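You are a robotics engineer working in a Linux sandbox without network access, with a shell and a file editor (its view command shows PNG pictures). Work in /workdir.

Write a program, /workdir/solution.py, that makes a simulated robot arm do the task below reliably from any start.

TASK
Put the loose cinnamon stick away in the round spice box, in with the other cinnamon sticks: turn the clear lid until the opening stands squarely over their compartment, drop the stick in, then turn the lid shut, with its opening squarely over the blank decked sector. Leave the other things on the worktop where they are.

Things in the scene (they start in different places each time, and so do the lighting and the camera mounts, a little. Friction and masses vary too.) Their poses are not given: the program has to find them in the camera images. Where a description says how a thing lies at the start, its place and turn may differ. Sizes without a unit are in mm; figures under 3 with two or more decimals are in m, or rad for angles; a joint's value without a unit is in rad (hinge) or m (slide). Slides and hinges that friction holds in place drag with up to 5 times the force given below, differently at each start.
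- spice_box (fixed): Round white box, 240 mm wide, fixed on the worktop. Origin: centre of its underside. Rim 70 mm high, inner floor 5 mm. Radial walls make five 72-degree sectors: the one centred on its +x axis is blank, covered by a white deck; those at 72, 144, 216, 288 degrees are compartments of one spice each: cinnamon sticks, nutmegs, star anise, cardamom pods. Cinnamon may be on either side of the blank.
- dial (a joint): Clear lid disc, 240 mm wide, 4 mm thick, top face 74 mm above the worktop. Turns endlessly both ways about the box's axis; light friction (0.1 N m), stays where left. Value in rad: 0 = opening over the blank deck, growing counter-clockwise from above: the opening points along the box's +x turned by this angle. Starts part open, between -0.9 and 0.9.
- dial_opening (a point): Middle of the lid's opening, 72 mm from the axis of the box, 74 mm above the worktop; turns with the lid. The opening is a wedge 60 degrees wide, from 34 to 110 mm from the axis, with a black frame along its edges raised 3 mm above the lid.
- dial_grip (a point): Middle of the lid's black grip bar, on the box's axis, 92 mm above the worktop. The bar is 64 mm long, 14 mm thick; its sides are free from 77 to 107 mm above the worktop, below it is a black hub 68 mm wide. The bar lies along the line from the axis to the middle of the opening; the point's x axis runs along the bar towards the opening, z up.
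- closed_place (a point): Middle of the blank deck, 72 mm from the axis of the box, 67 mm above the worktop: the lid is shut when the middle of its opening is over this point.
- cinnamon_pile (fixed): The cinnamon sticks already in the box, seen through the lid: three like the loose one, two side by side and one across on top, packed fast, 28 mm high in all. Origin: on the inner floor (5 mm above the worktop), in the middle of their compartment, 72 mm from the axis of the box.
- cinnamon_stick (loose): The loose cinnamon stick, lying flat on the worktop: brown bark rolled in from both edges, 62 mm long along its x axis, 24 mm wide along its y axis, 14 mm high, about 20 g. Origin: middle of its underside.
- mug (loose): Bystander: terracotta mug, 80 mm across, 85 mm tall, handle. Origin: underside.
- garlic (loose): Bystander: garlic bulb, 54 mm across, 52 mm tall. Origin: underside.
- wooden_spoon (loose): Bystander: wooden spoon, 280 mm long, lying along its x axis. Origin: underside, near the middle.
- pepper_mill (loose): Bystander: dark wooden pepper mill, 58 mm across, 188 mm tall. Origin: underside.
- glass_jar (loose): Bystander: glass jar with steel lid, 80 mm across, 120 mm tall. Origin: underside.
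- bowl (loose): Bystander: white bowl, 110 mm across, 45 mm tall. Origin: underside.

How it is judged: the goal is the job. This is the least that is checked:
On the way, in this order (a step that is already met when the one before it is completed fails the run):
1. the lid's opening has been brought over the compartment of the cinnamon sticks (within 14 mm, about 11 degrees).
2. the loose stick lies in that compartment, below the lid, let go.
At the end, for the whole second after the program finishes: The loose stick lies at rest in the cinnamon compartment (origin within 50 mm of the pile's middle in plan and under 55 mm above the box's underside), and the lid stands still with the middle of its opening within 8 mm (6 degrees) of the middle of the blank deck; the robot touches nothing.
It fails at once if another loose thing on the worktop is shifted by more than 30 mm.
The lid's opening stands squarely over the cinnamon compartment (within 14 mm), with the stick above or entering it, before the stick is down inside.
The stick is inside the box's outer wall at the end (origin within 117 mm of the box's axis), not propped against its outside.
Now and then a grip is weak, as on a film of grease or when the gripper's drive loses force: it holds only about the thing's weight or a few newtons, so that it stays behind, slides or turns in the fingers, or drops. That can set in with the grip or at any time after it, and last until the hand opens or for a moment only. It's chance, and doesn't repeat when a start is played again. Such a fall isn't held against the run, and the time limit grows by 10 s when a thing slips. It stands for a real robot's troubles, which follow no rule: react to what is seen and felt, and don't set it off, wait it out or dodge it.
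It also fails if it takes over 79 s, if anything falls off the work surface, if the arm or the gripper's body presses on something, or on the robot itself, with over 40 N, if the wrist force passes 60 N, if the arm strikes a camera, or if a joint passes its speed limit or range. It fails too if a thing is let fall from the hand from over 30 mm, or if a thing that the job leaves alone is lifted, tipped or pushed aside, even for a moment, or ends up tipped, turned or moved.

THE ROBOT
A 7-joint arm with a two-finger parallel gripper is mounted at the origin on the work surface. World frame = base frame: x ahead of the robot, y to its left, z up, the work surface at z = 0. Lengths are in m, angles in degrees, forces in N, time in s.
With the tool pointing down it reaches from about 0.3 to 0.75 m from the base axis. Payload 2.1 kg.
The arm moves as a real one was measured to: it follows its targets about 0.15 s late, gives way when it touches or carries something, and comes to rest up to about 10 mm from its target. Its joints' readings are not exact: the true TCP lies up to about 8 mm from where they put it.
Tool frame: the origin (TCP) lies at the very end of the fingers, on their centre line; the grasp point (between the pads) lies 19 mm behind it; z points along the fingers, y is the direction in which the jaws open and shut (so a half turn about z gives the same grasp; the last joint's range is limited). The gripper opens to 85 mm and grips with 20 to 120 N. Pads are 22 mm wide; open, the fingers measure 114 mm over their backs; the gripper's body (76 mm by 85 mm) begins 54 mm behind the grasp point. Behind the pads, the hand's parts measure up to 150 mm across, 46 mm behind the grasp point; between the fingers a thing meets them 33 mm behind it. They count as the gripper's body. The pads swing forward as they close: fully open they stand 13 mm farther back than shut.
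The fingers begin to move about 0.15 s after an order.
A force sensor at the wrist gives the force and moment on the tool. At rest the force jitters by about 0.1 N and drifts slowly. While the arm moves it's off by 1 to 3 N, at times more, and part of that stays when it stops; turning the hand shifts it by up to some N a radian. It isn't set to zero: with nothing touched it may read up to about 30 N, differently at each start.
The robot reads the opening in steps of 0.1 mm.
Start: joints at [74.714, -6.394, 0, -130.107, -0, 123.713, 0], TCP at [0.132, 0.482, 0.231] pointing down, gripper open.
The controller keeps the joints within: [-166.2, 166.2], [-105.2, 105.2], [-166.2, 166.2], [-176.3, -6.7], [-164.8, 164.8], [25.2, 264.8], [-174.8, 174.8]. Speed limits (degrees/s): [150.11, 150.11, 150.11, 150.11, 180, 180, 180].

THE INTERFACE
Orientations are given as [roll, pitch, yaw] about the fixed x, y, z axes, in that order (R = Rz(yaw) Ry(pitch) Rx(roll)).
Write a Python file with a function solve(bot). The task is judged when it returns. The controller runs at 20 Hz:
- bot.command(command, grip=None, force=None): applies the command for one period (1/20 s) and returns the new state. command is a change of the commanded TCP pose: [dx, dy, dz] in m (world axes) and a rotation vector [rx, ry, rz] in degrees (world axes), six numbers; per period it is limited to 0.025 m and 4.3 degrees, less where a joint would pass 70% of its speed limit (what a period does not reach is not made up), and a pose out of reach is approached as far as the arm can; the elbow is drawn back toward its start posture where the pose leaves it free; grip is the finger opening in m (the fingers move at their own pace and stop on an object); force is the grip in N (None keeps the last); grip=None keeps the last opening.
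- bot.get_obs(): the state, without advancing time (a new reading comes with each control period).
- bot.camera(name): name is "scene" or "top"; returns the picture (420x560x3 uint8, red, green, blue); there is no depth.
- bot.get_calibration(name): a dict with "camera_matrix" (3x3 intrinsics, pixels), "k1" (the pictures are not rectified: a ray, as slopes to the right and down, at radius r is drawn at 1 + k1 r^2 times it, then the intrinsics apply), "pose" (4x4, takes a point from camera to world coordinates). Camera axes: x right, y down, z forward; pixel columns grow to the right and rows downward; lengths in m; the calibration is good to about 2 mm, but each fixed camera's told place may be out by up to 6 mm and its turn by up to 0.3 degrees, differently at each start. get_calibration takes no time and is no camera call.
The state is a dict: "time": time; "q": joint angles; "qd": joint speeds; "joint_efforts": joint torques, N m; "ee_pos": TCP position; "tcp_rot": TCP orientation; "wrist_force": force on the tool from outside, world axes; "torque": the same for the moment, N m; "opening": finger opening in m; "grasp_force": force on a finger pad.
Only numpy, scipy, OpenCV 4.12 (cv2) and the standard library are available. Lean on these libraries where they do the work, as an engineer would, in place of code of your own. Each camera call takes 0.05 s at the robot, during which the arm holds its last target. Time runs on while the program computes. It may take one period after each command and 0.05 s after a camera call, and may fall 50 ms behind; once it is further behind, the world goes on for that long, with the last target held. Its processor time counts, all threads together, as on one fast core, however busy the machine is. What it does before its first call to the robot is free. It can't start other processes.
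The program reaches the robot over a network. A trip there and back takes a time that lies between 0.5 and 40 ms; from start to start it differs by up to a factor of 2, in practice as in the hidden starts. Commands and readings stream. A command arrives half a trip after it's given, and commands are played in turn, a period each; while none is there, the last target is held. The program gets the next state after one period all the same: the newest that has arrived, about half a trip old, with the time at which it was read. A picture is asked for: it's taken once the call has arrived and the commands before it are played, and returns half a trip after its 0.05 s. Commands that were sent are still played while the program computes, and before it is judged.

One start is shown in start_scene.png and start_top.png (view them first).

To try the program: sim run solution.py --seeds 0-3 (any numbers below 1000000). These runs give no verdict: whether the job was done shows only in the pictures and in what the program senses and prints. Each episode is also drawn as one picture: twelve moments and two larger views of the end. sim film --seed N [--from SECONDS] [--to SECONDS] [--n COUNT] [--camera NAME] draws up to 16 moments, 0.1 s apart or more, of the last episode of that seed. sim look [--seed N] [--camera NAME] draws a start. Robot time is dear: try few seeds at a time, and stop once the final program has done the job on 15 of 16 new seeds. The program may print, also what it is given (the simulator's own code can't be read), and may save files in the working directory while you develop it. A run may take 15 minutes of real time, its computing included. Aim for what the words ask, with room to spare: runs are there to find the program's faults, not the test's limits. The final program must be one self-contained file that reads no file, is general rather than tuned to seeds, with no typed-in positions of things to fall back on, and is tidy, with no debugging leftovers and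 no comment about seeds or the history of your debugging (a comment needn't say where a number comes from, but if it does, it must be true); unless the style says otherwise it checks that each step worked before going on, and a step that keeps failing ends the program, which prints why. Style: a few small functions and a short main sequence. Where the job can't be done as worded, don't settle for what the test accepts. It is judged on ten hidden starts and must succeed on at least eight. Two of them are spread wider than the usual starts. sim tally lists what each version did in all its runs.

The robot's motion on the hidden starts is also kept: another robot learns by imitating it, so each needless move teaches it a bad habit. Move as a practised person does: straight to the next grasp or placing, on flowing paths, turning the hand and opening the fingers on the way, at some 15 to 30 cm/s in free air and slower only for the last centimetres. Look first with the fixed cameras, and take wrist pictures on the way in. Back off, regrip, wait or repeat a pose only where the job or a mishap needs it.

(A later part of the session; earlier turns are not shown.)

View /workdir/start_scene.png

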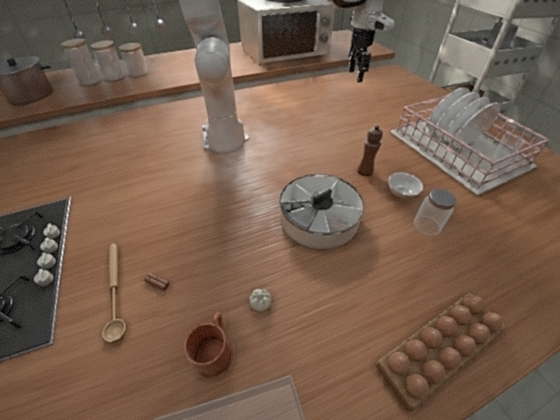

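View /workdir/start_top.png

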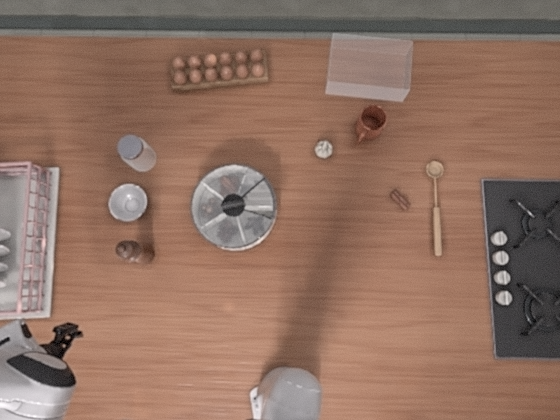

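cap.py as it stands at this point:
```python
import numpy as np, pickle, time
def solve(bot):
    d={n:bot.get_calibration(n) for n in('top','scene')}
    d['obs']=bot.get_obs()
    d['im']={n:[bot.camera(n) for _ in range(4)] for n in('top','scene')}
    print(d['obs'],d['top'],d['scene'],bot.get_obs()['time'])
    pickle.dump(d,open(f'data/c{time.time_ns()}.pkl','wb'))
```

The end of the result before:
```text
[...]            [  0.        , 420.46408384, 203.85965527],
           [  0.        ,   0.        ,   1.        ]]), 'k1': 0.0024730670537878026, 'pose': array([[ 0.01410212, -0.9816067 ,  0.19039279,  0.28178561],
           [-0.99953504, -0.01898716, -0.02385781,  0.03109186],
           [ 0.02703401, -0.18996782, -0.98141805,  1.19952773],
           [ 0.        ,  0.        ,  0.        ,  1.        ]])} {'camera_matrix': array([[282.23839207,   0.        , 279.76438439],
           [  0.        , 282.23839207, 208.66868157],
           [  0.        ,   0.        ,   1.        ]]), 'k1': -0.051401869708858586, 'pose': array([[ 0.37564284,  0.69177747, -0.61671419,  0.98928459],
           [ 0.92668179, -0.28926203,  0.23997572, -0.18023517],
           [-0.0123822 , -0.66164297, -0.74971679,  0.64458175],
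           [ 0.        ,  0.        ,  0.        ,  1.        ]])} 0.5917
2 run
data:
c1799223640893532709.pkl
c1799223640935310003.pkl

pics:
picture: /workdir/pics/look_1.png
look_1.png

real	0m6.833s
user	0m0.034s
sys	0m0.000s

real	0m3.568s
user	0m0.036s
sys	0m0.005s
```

```bash
cd /workdir; sed -i '/print/d' cap.py; i=0; for f in data/c*.pkl; do mv $f data/s$i.pkl; i=$((i+1)); done; for s in $(seq 2 19); do sim run cap.py --seeds $s >/dev/null; mv data/c*.pkl data/s$s.pkl; done; ls data
cat > mont.py <<'E'
import pickle,cv2,numpy as np
for k in range(0,20,12):
    ims=[np.mean(pickle.load(open(f'data/s{min(i,19)}.pkl','rb'))['im']['top'],0).astype('uint8')[...,::-1] for i in range(k,k+12)]
    cv2.imwrite(f'/tmp/m{k}.png',np.vstack([np.hstack(ims[j:j+3]) for j in range(0,12,3)]))
E
python3 mont.py
```

View /tmp/m0.png

View /tmp/m12.png

```text
s0.pkl
s1.pkl
s10.pkl
s11.pkl
s12.pkl
s13.pkl
s14.pkl
s15.pkl
s16.pkl
s17.pkl
s18.pkl
s19.pkl
s2.pkl
s3.pkl
s4.pkl
s5.pkl
s6.pkl
s7.pkl
s8.pkl
s9.pkl
```

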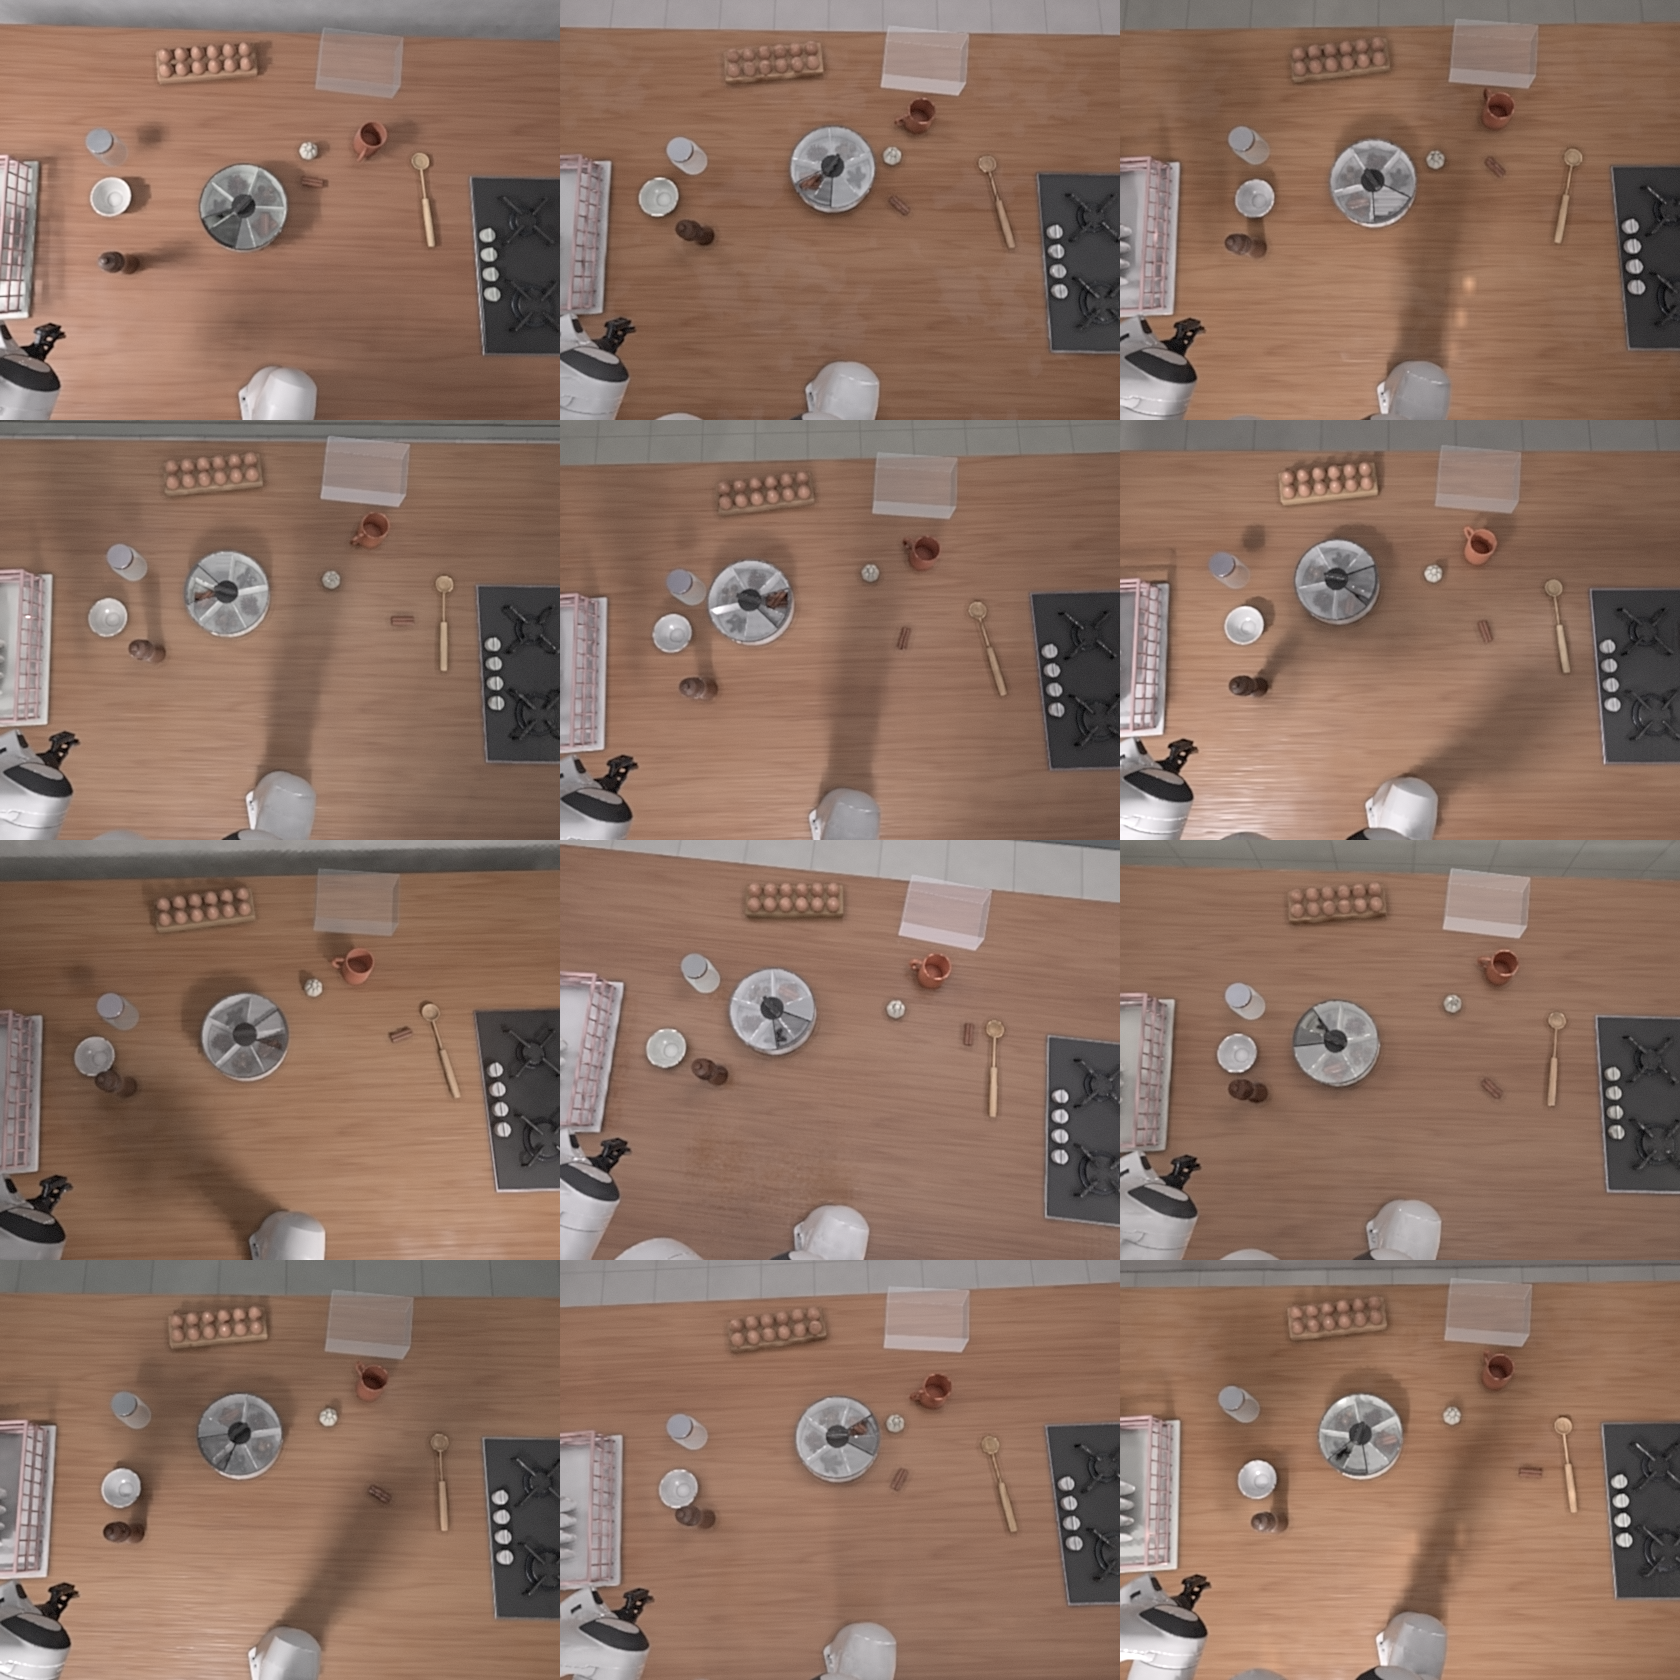

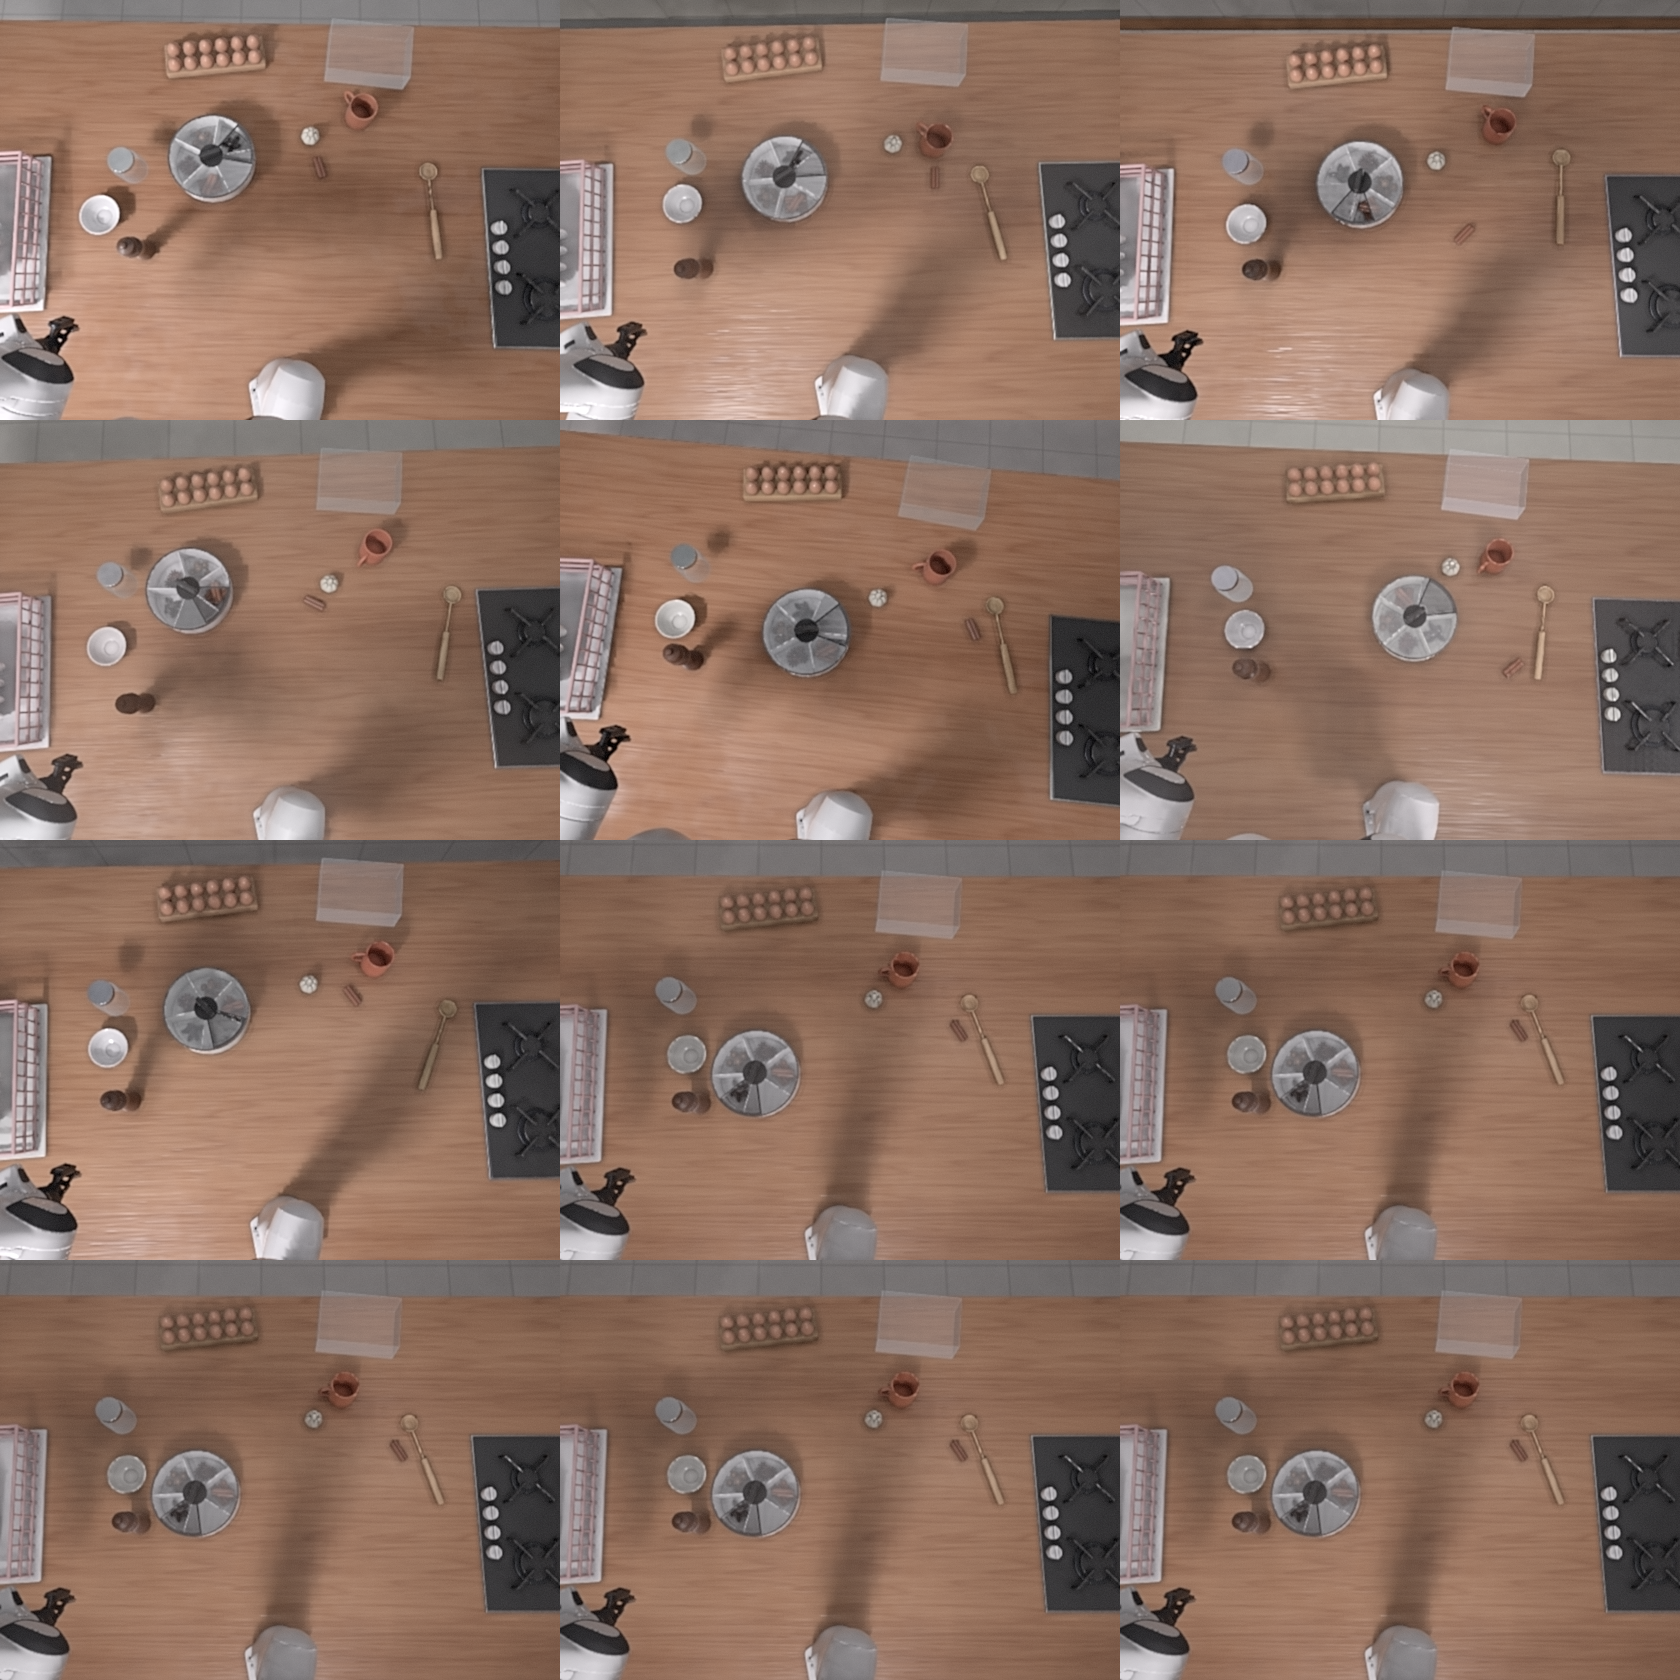

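```bash
cd /workdir; cat > dev.py <<'E'
import pickle,cv2,numpy as np
class Cam:
    def __init__(s,c): s.K=np.array(c['camera_matrix']);s.k1=c['k1'];s.T=np.array(c['pose'])
    def px(s,p):
        c=(p-s.T[:3,3])@s.T[:3,:3]; u=c[...,:2]/c[...,2:]; u=u*(1+s.k1*(u*u).sum(-1,keepdims=True))
        return (u*np.diag(s.K)[:2]+s.K[:2,2]).astype('float32')
    def plan(s,im,c,half,z,step):
        a=np.arange(-half,half+step/2,step); X,Y=np.meshgrid(a,-a)
        return cv2.remap(im,s.px(np.dstack([X+c[0],Y+c[1],X*0+z])),None,cv2.INTER_CUBIC)
def load(i):
    d=pickle.load(open(f'data/s{i}.pkl','rb'))
    return {n:(Cam(d[n]),np.mean(d['im'][n],0).astype('float32')) for n in('top','scene')}
E
cat > v1.py <<'E'
from dev import *
T=[];S=[]
for i in range(20):
    d=load(i);cam,im=d['top']
    p=cam.plan(im,(.5,0),.45,.074,.003)
    g=np.clip(1-(p[...,0]-p[...,2])/p[...,0]/.3,0,1)
    k=np.zeros((101,101),'f');cv2.circle(k,(50,50),50,-1,-1);cv2.circle(k,(50,50),40,1,-1)
    r=cv2.filter2D(g,-1,k);y,x=np.unravel_index(r.argmax(),r.shape);c=(.05+x*.003,.45-y*.003);print(i,c)
    T.append(cam.plan(im,c,.135,.072,.0007));S.append(d['scene'][0].plan(d['scene'][1],c,.135,.072,.0007))
for n,A in(('T',T),('S',S)):
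    cv2.imwrite(f'/tmp/{n}.png',np.clip(np.vstack([np.hstack(A[j:j+5]) for j in range(0,20,5)])[...,::-1]*1.15,0,255))
E
python3 v1.py
```

View /tmp/T.png

View /tmp/S.png

```text
0 (np.float64(0.491), np.float64(0.09899999999999998))
1 (np.float64(0.6020000000000001), np.float64(0.030000000000000027))
2 (np.float64(0.557), np.float64(0.10799999999999998))
3 (np.float64(0.5660000000000001), np.float64(0.15300000000000002))
4 (np.float64(0.5900000000000001), np.float64(0.249))
5 (np.float64(0.6230000000000001), np.float64(0.177))
6 (np.float64(0.539), np.float64(0.09600000000000003))
7 (np.float64(0.5780000000000001), np.float64(0.225))
8 (np.float64(0.497), np.float64(0.189))
9 (np.float64(0.5990000000000001), np.float64(0.135))
10 (np.float64(0.5780000000000001), np.float64(0.04199999999999998))
11 (np.float64(0.557), np.float64(0.138))
12 (np.float64(0.6170000000000001), np.float64(0.213))
13 (np.float64(0.5720000000000001), np.float64(0.177))
14 (np.float64(0.5720000000000001), np.float64(0.14100000000000001))
15 (np.float64(0.6200000000000001), np.float64(0.264))
16 (np.float64(0.476), np.float64(0.11399999999999999))
17 (np.float64(0.515), np.float64(-0.027000000000000024))
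18 (np.float64(0.5900000000000001), np.float64(0.21000000000000002))
19 (np.float64(0.437), np.float64(0.23700000000000002))
[ WARN:0@1.586] global loadsave.cpp:1063 imwrite_ Unsupported depth image for selected encoder is fallbacked to CV_8U.
```

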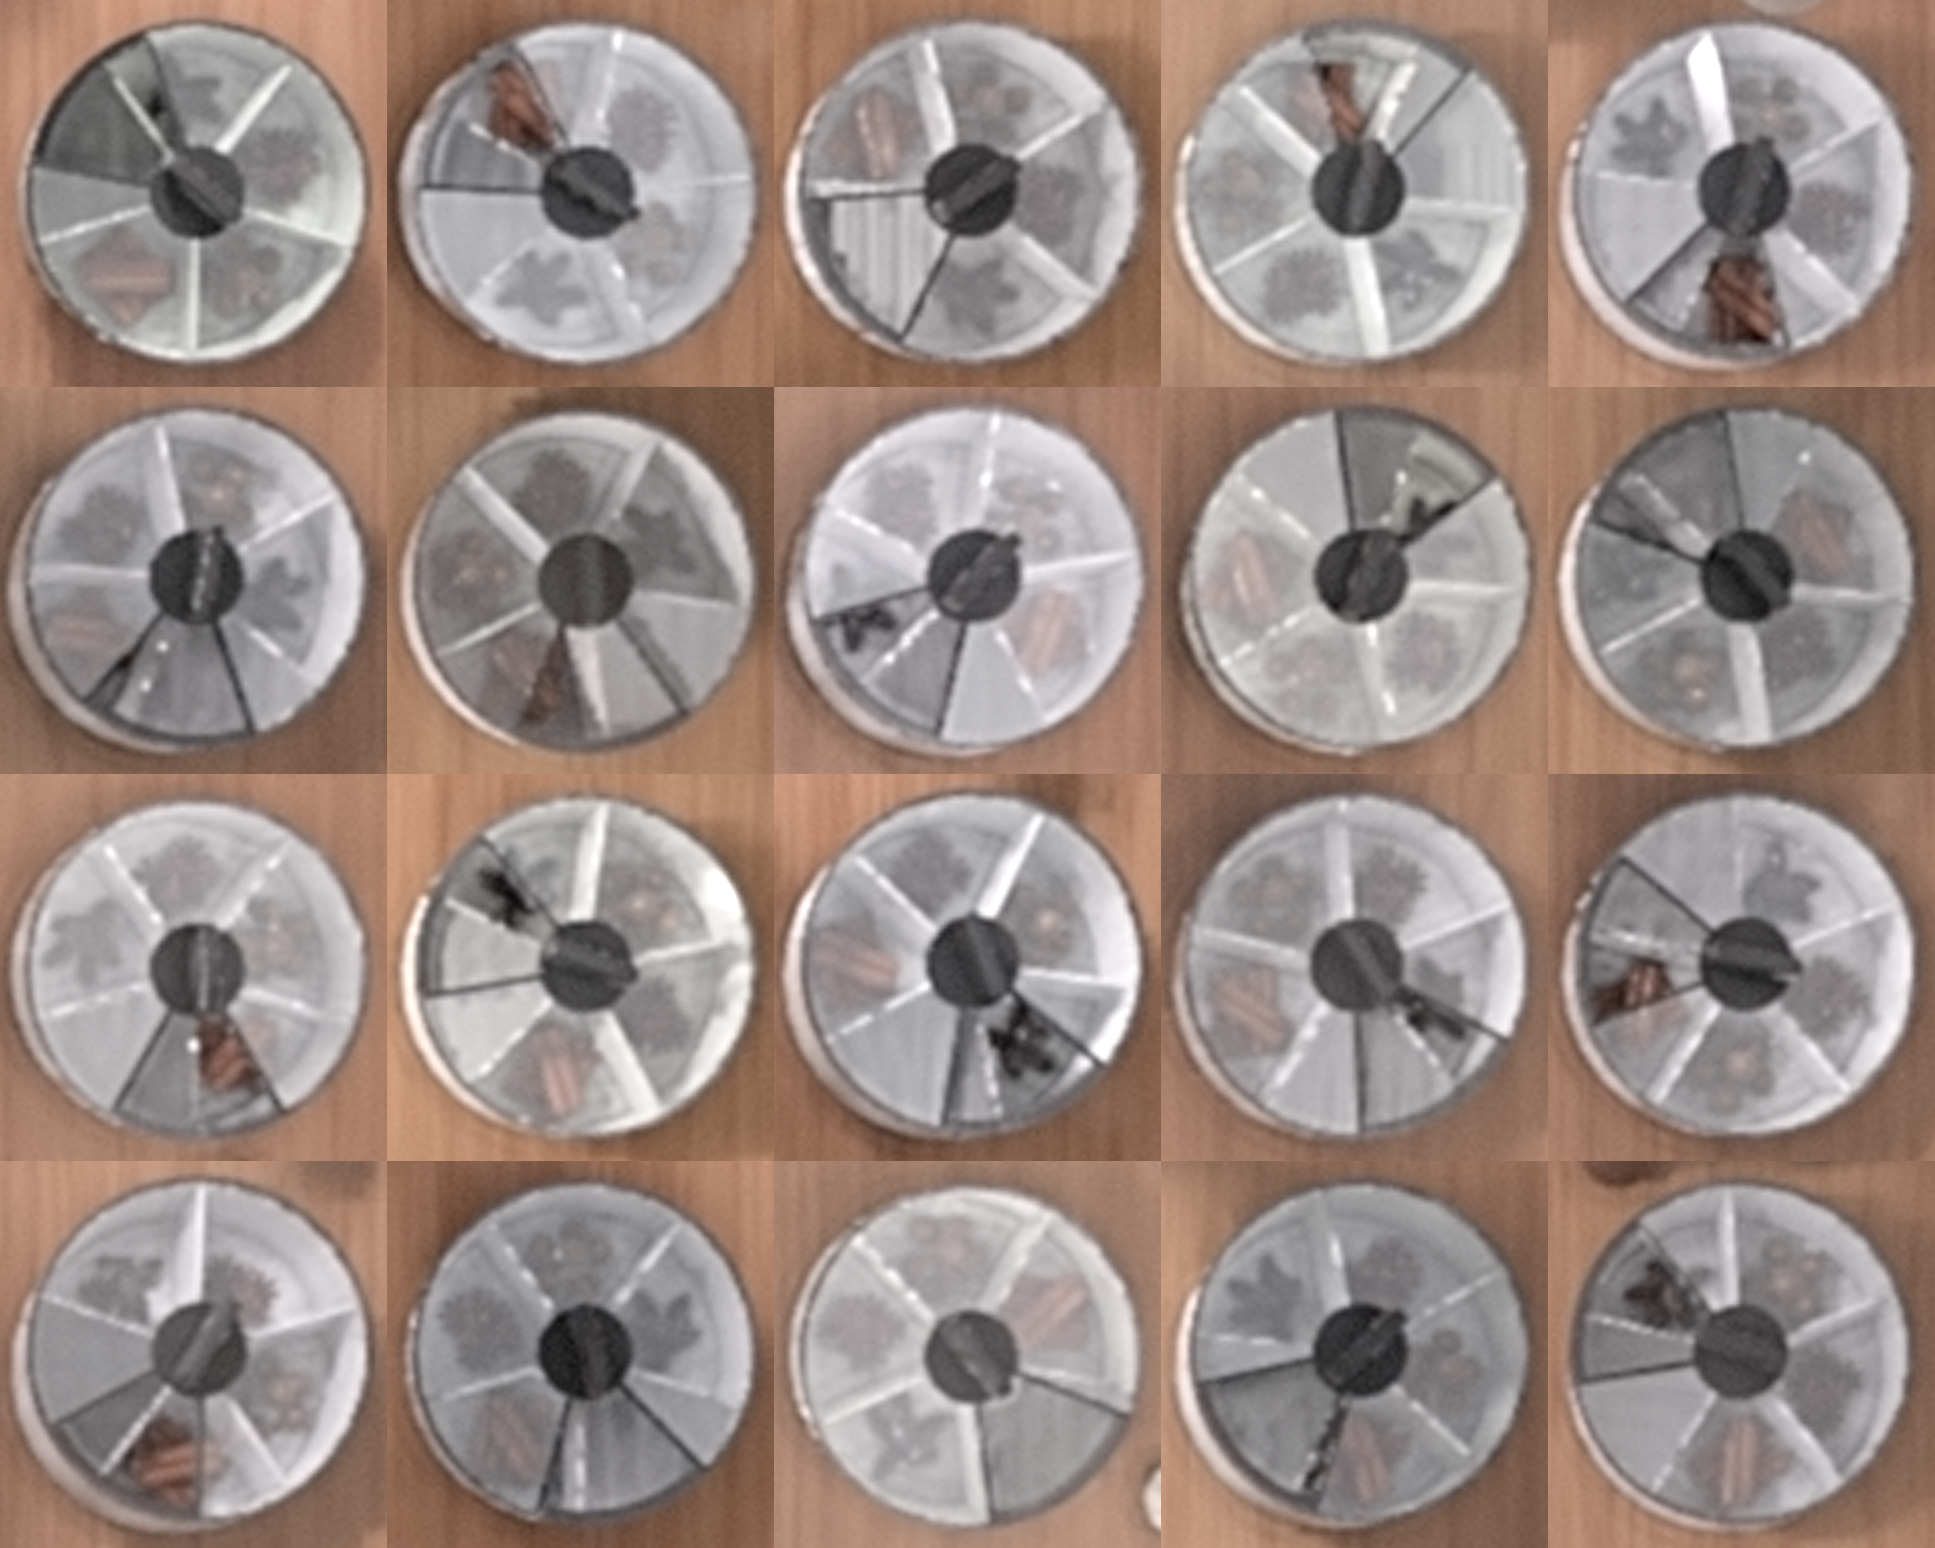

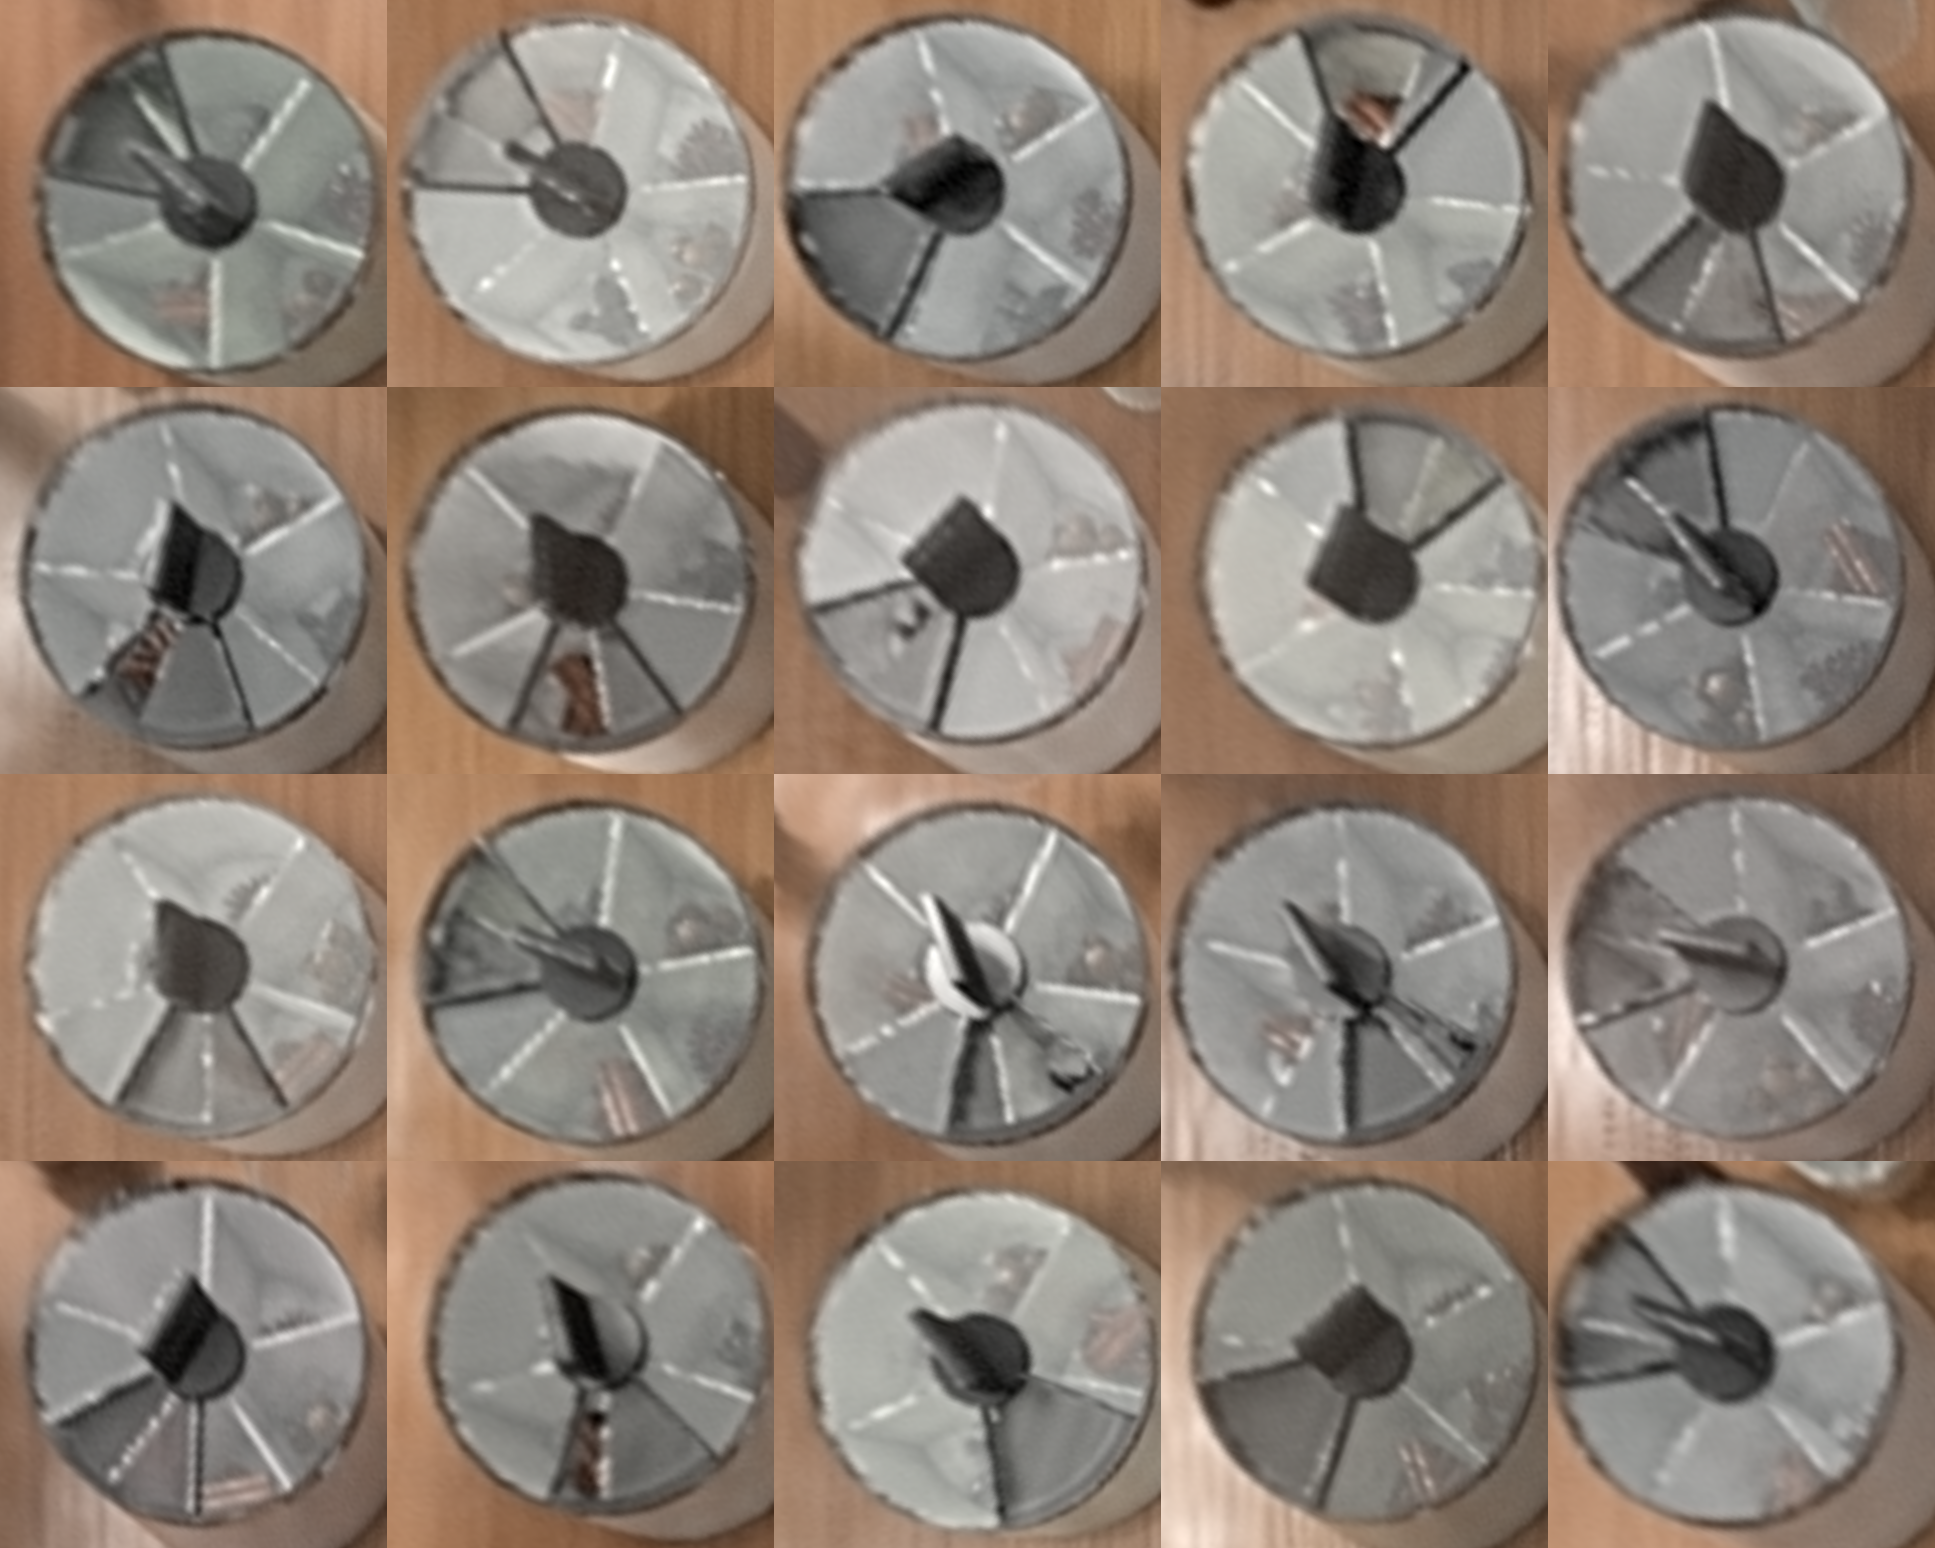

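```bash
cd /workdir; cat > v2.py <<'E'
from dev import *
A=[]
for i in (0,2,6,13,15,17,18,19):
    d=load(i);row=[]
    for n in d:
        cam,im=d[n]
        p=cam.plan(im,(.55,-.12),.33,.008,.002)
        bg=cv2.medianBlur(np.clip(p,0,255).astype('uint8'),51).astype('f')
        L=np.log((p.clip(0)+5)/(bg+5))
        row+=[p[...,::-1],np.dstack([128-L[...,1]*200]*3),np.dstack([128+(L[...,0]-L[...,1])*600]*3)]
    A.append(np.hstack(row))
cv2.imwrite('/tmp/a.png',np.vstack(A[:5]).clip(0,255).astype('uint8'))
E
python3 v2.py
```

View /tmp/a.png

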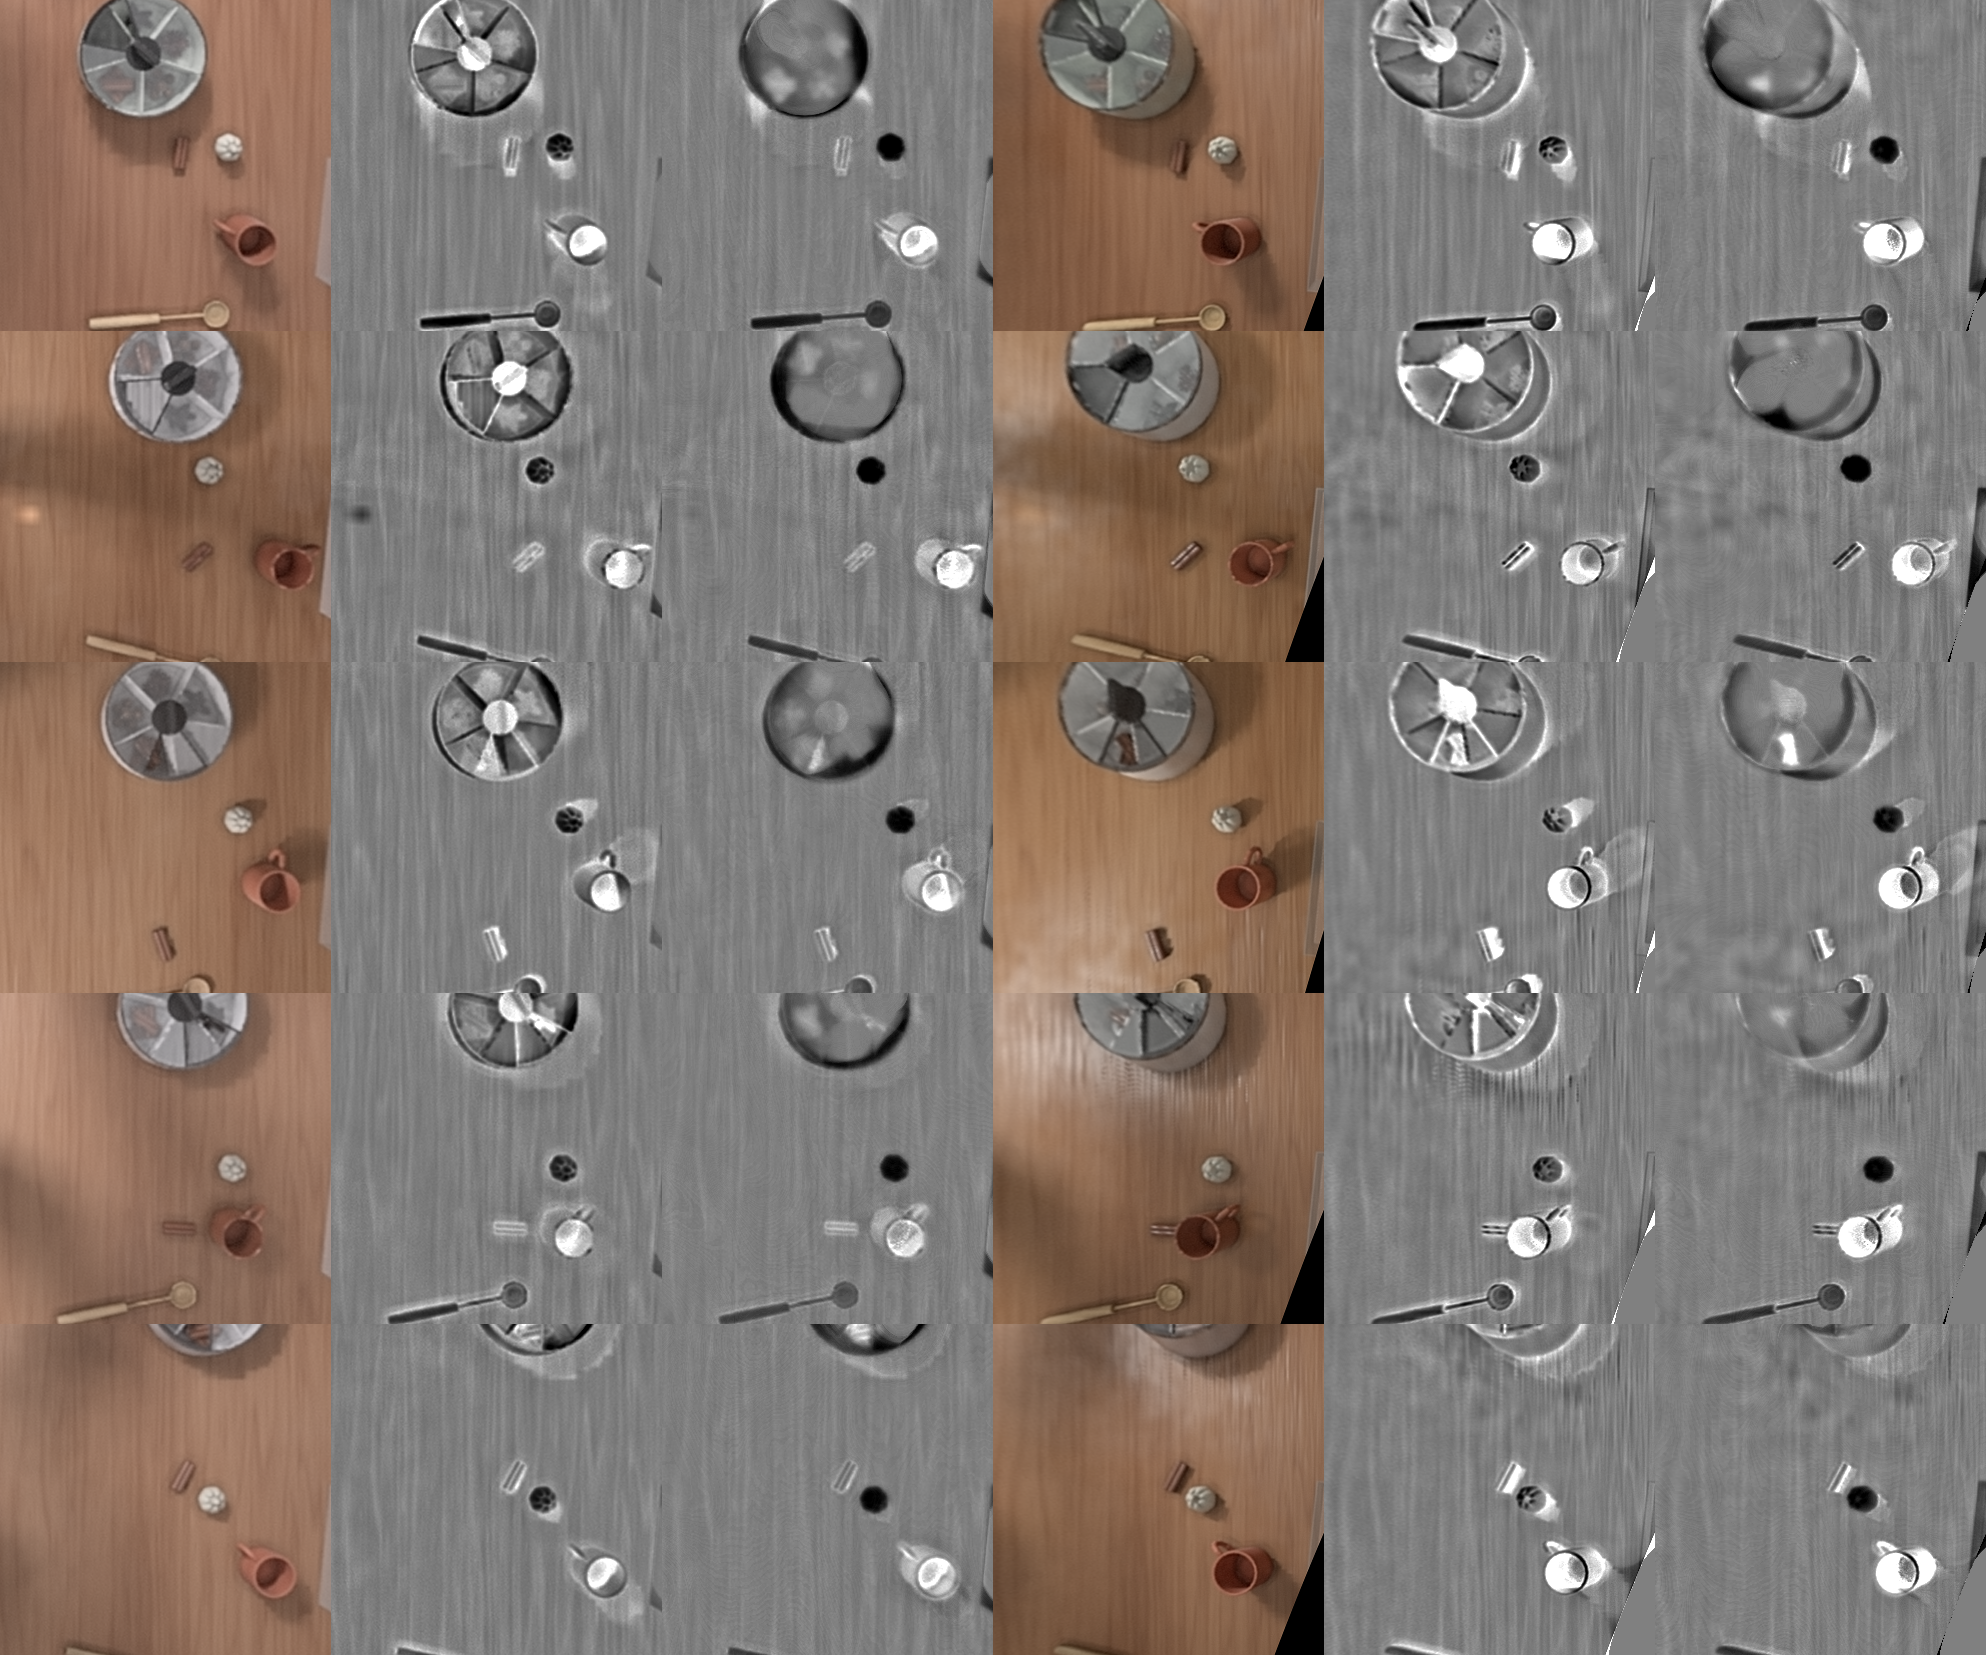

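```bash
cd /workdir; cat > v3.py <<'E'
from dev import *
P=[(313,182),(339,205),(375,167),(402,200),(343,218),(365,211),(400,194),(408,194),(372,248),(379,234),(339,219),(411,212),(320,167),(375,178),(345,233),(315,183),(413,209),(393,247),(352,155),(399,190)]
A=[]
for i in range(20):
    cam,im=load(i)['top'];u=np.r_[(np.array(P[i])-cam.K[:2,2])/cam.K[0,0],1];r=cam.T[:3,:3]@u;c=cam.T[:3,3]+r*(.008-cam.T[2,3])/r[2]
    print(i,c.round(3))
    p=cam.plan(im,c,.06,.008,.00075);bg=np.median(p,(0,1));L=np.log((p+5)/(bg+5))
    h=(p[...,0]-p[...,1])/(p[...,0]-p[...,2]).clip(8);h-=np.median(h)
    A.append(np.hstack([p[...,::-1]*1.3,np.dstack([128-L[...,1]*200]*3),np.dstack([128+h*700]*3)]))
cv2.imwrite('/tmp/a.png',np.vstack([np.hstack(A[j:j+4]) for j in range(0,20,4)]).clip(0,255).astype('uint8'))
E
python3 v3.py
```

View /tmp/a.png

```text
0 [ 0.58  -0.099  0.008]
1 [ 0.508 -0.166  0.008]
2 [ 0.612 -0.242  0.008]
3 [ 0.504 -0.358  0.008]
4 [ 0.48  -0.186  0.008]
5 [ 0.481 -0.254  0.008]
6 [ 0.548 -0.353  0.008]
7 [ 0.589 -0.344  0.008]
8 [ 0.384 -0.263  0.008]
9 [ 0.443 -0.265  0.008]
10 [ 0.462 -0.134  0.008]
11 [ 0.457 -0.357  0.008]
12 [ 0.607 -0.095  0.008]
13 [ 0.575 -0.262  0.008]
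14 [ 0.441 -0.157  0.008]
15 [ 0.584 -0.098  0.008]
16 [ 0.542 -0.358  0.008]
17 [ 0.387 -0.324  0.008]
18 [ 0.641 -0.211  0.008]
19 [ 0.571 -0.349  0.008]
```

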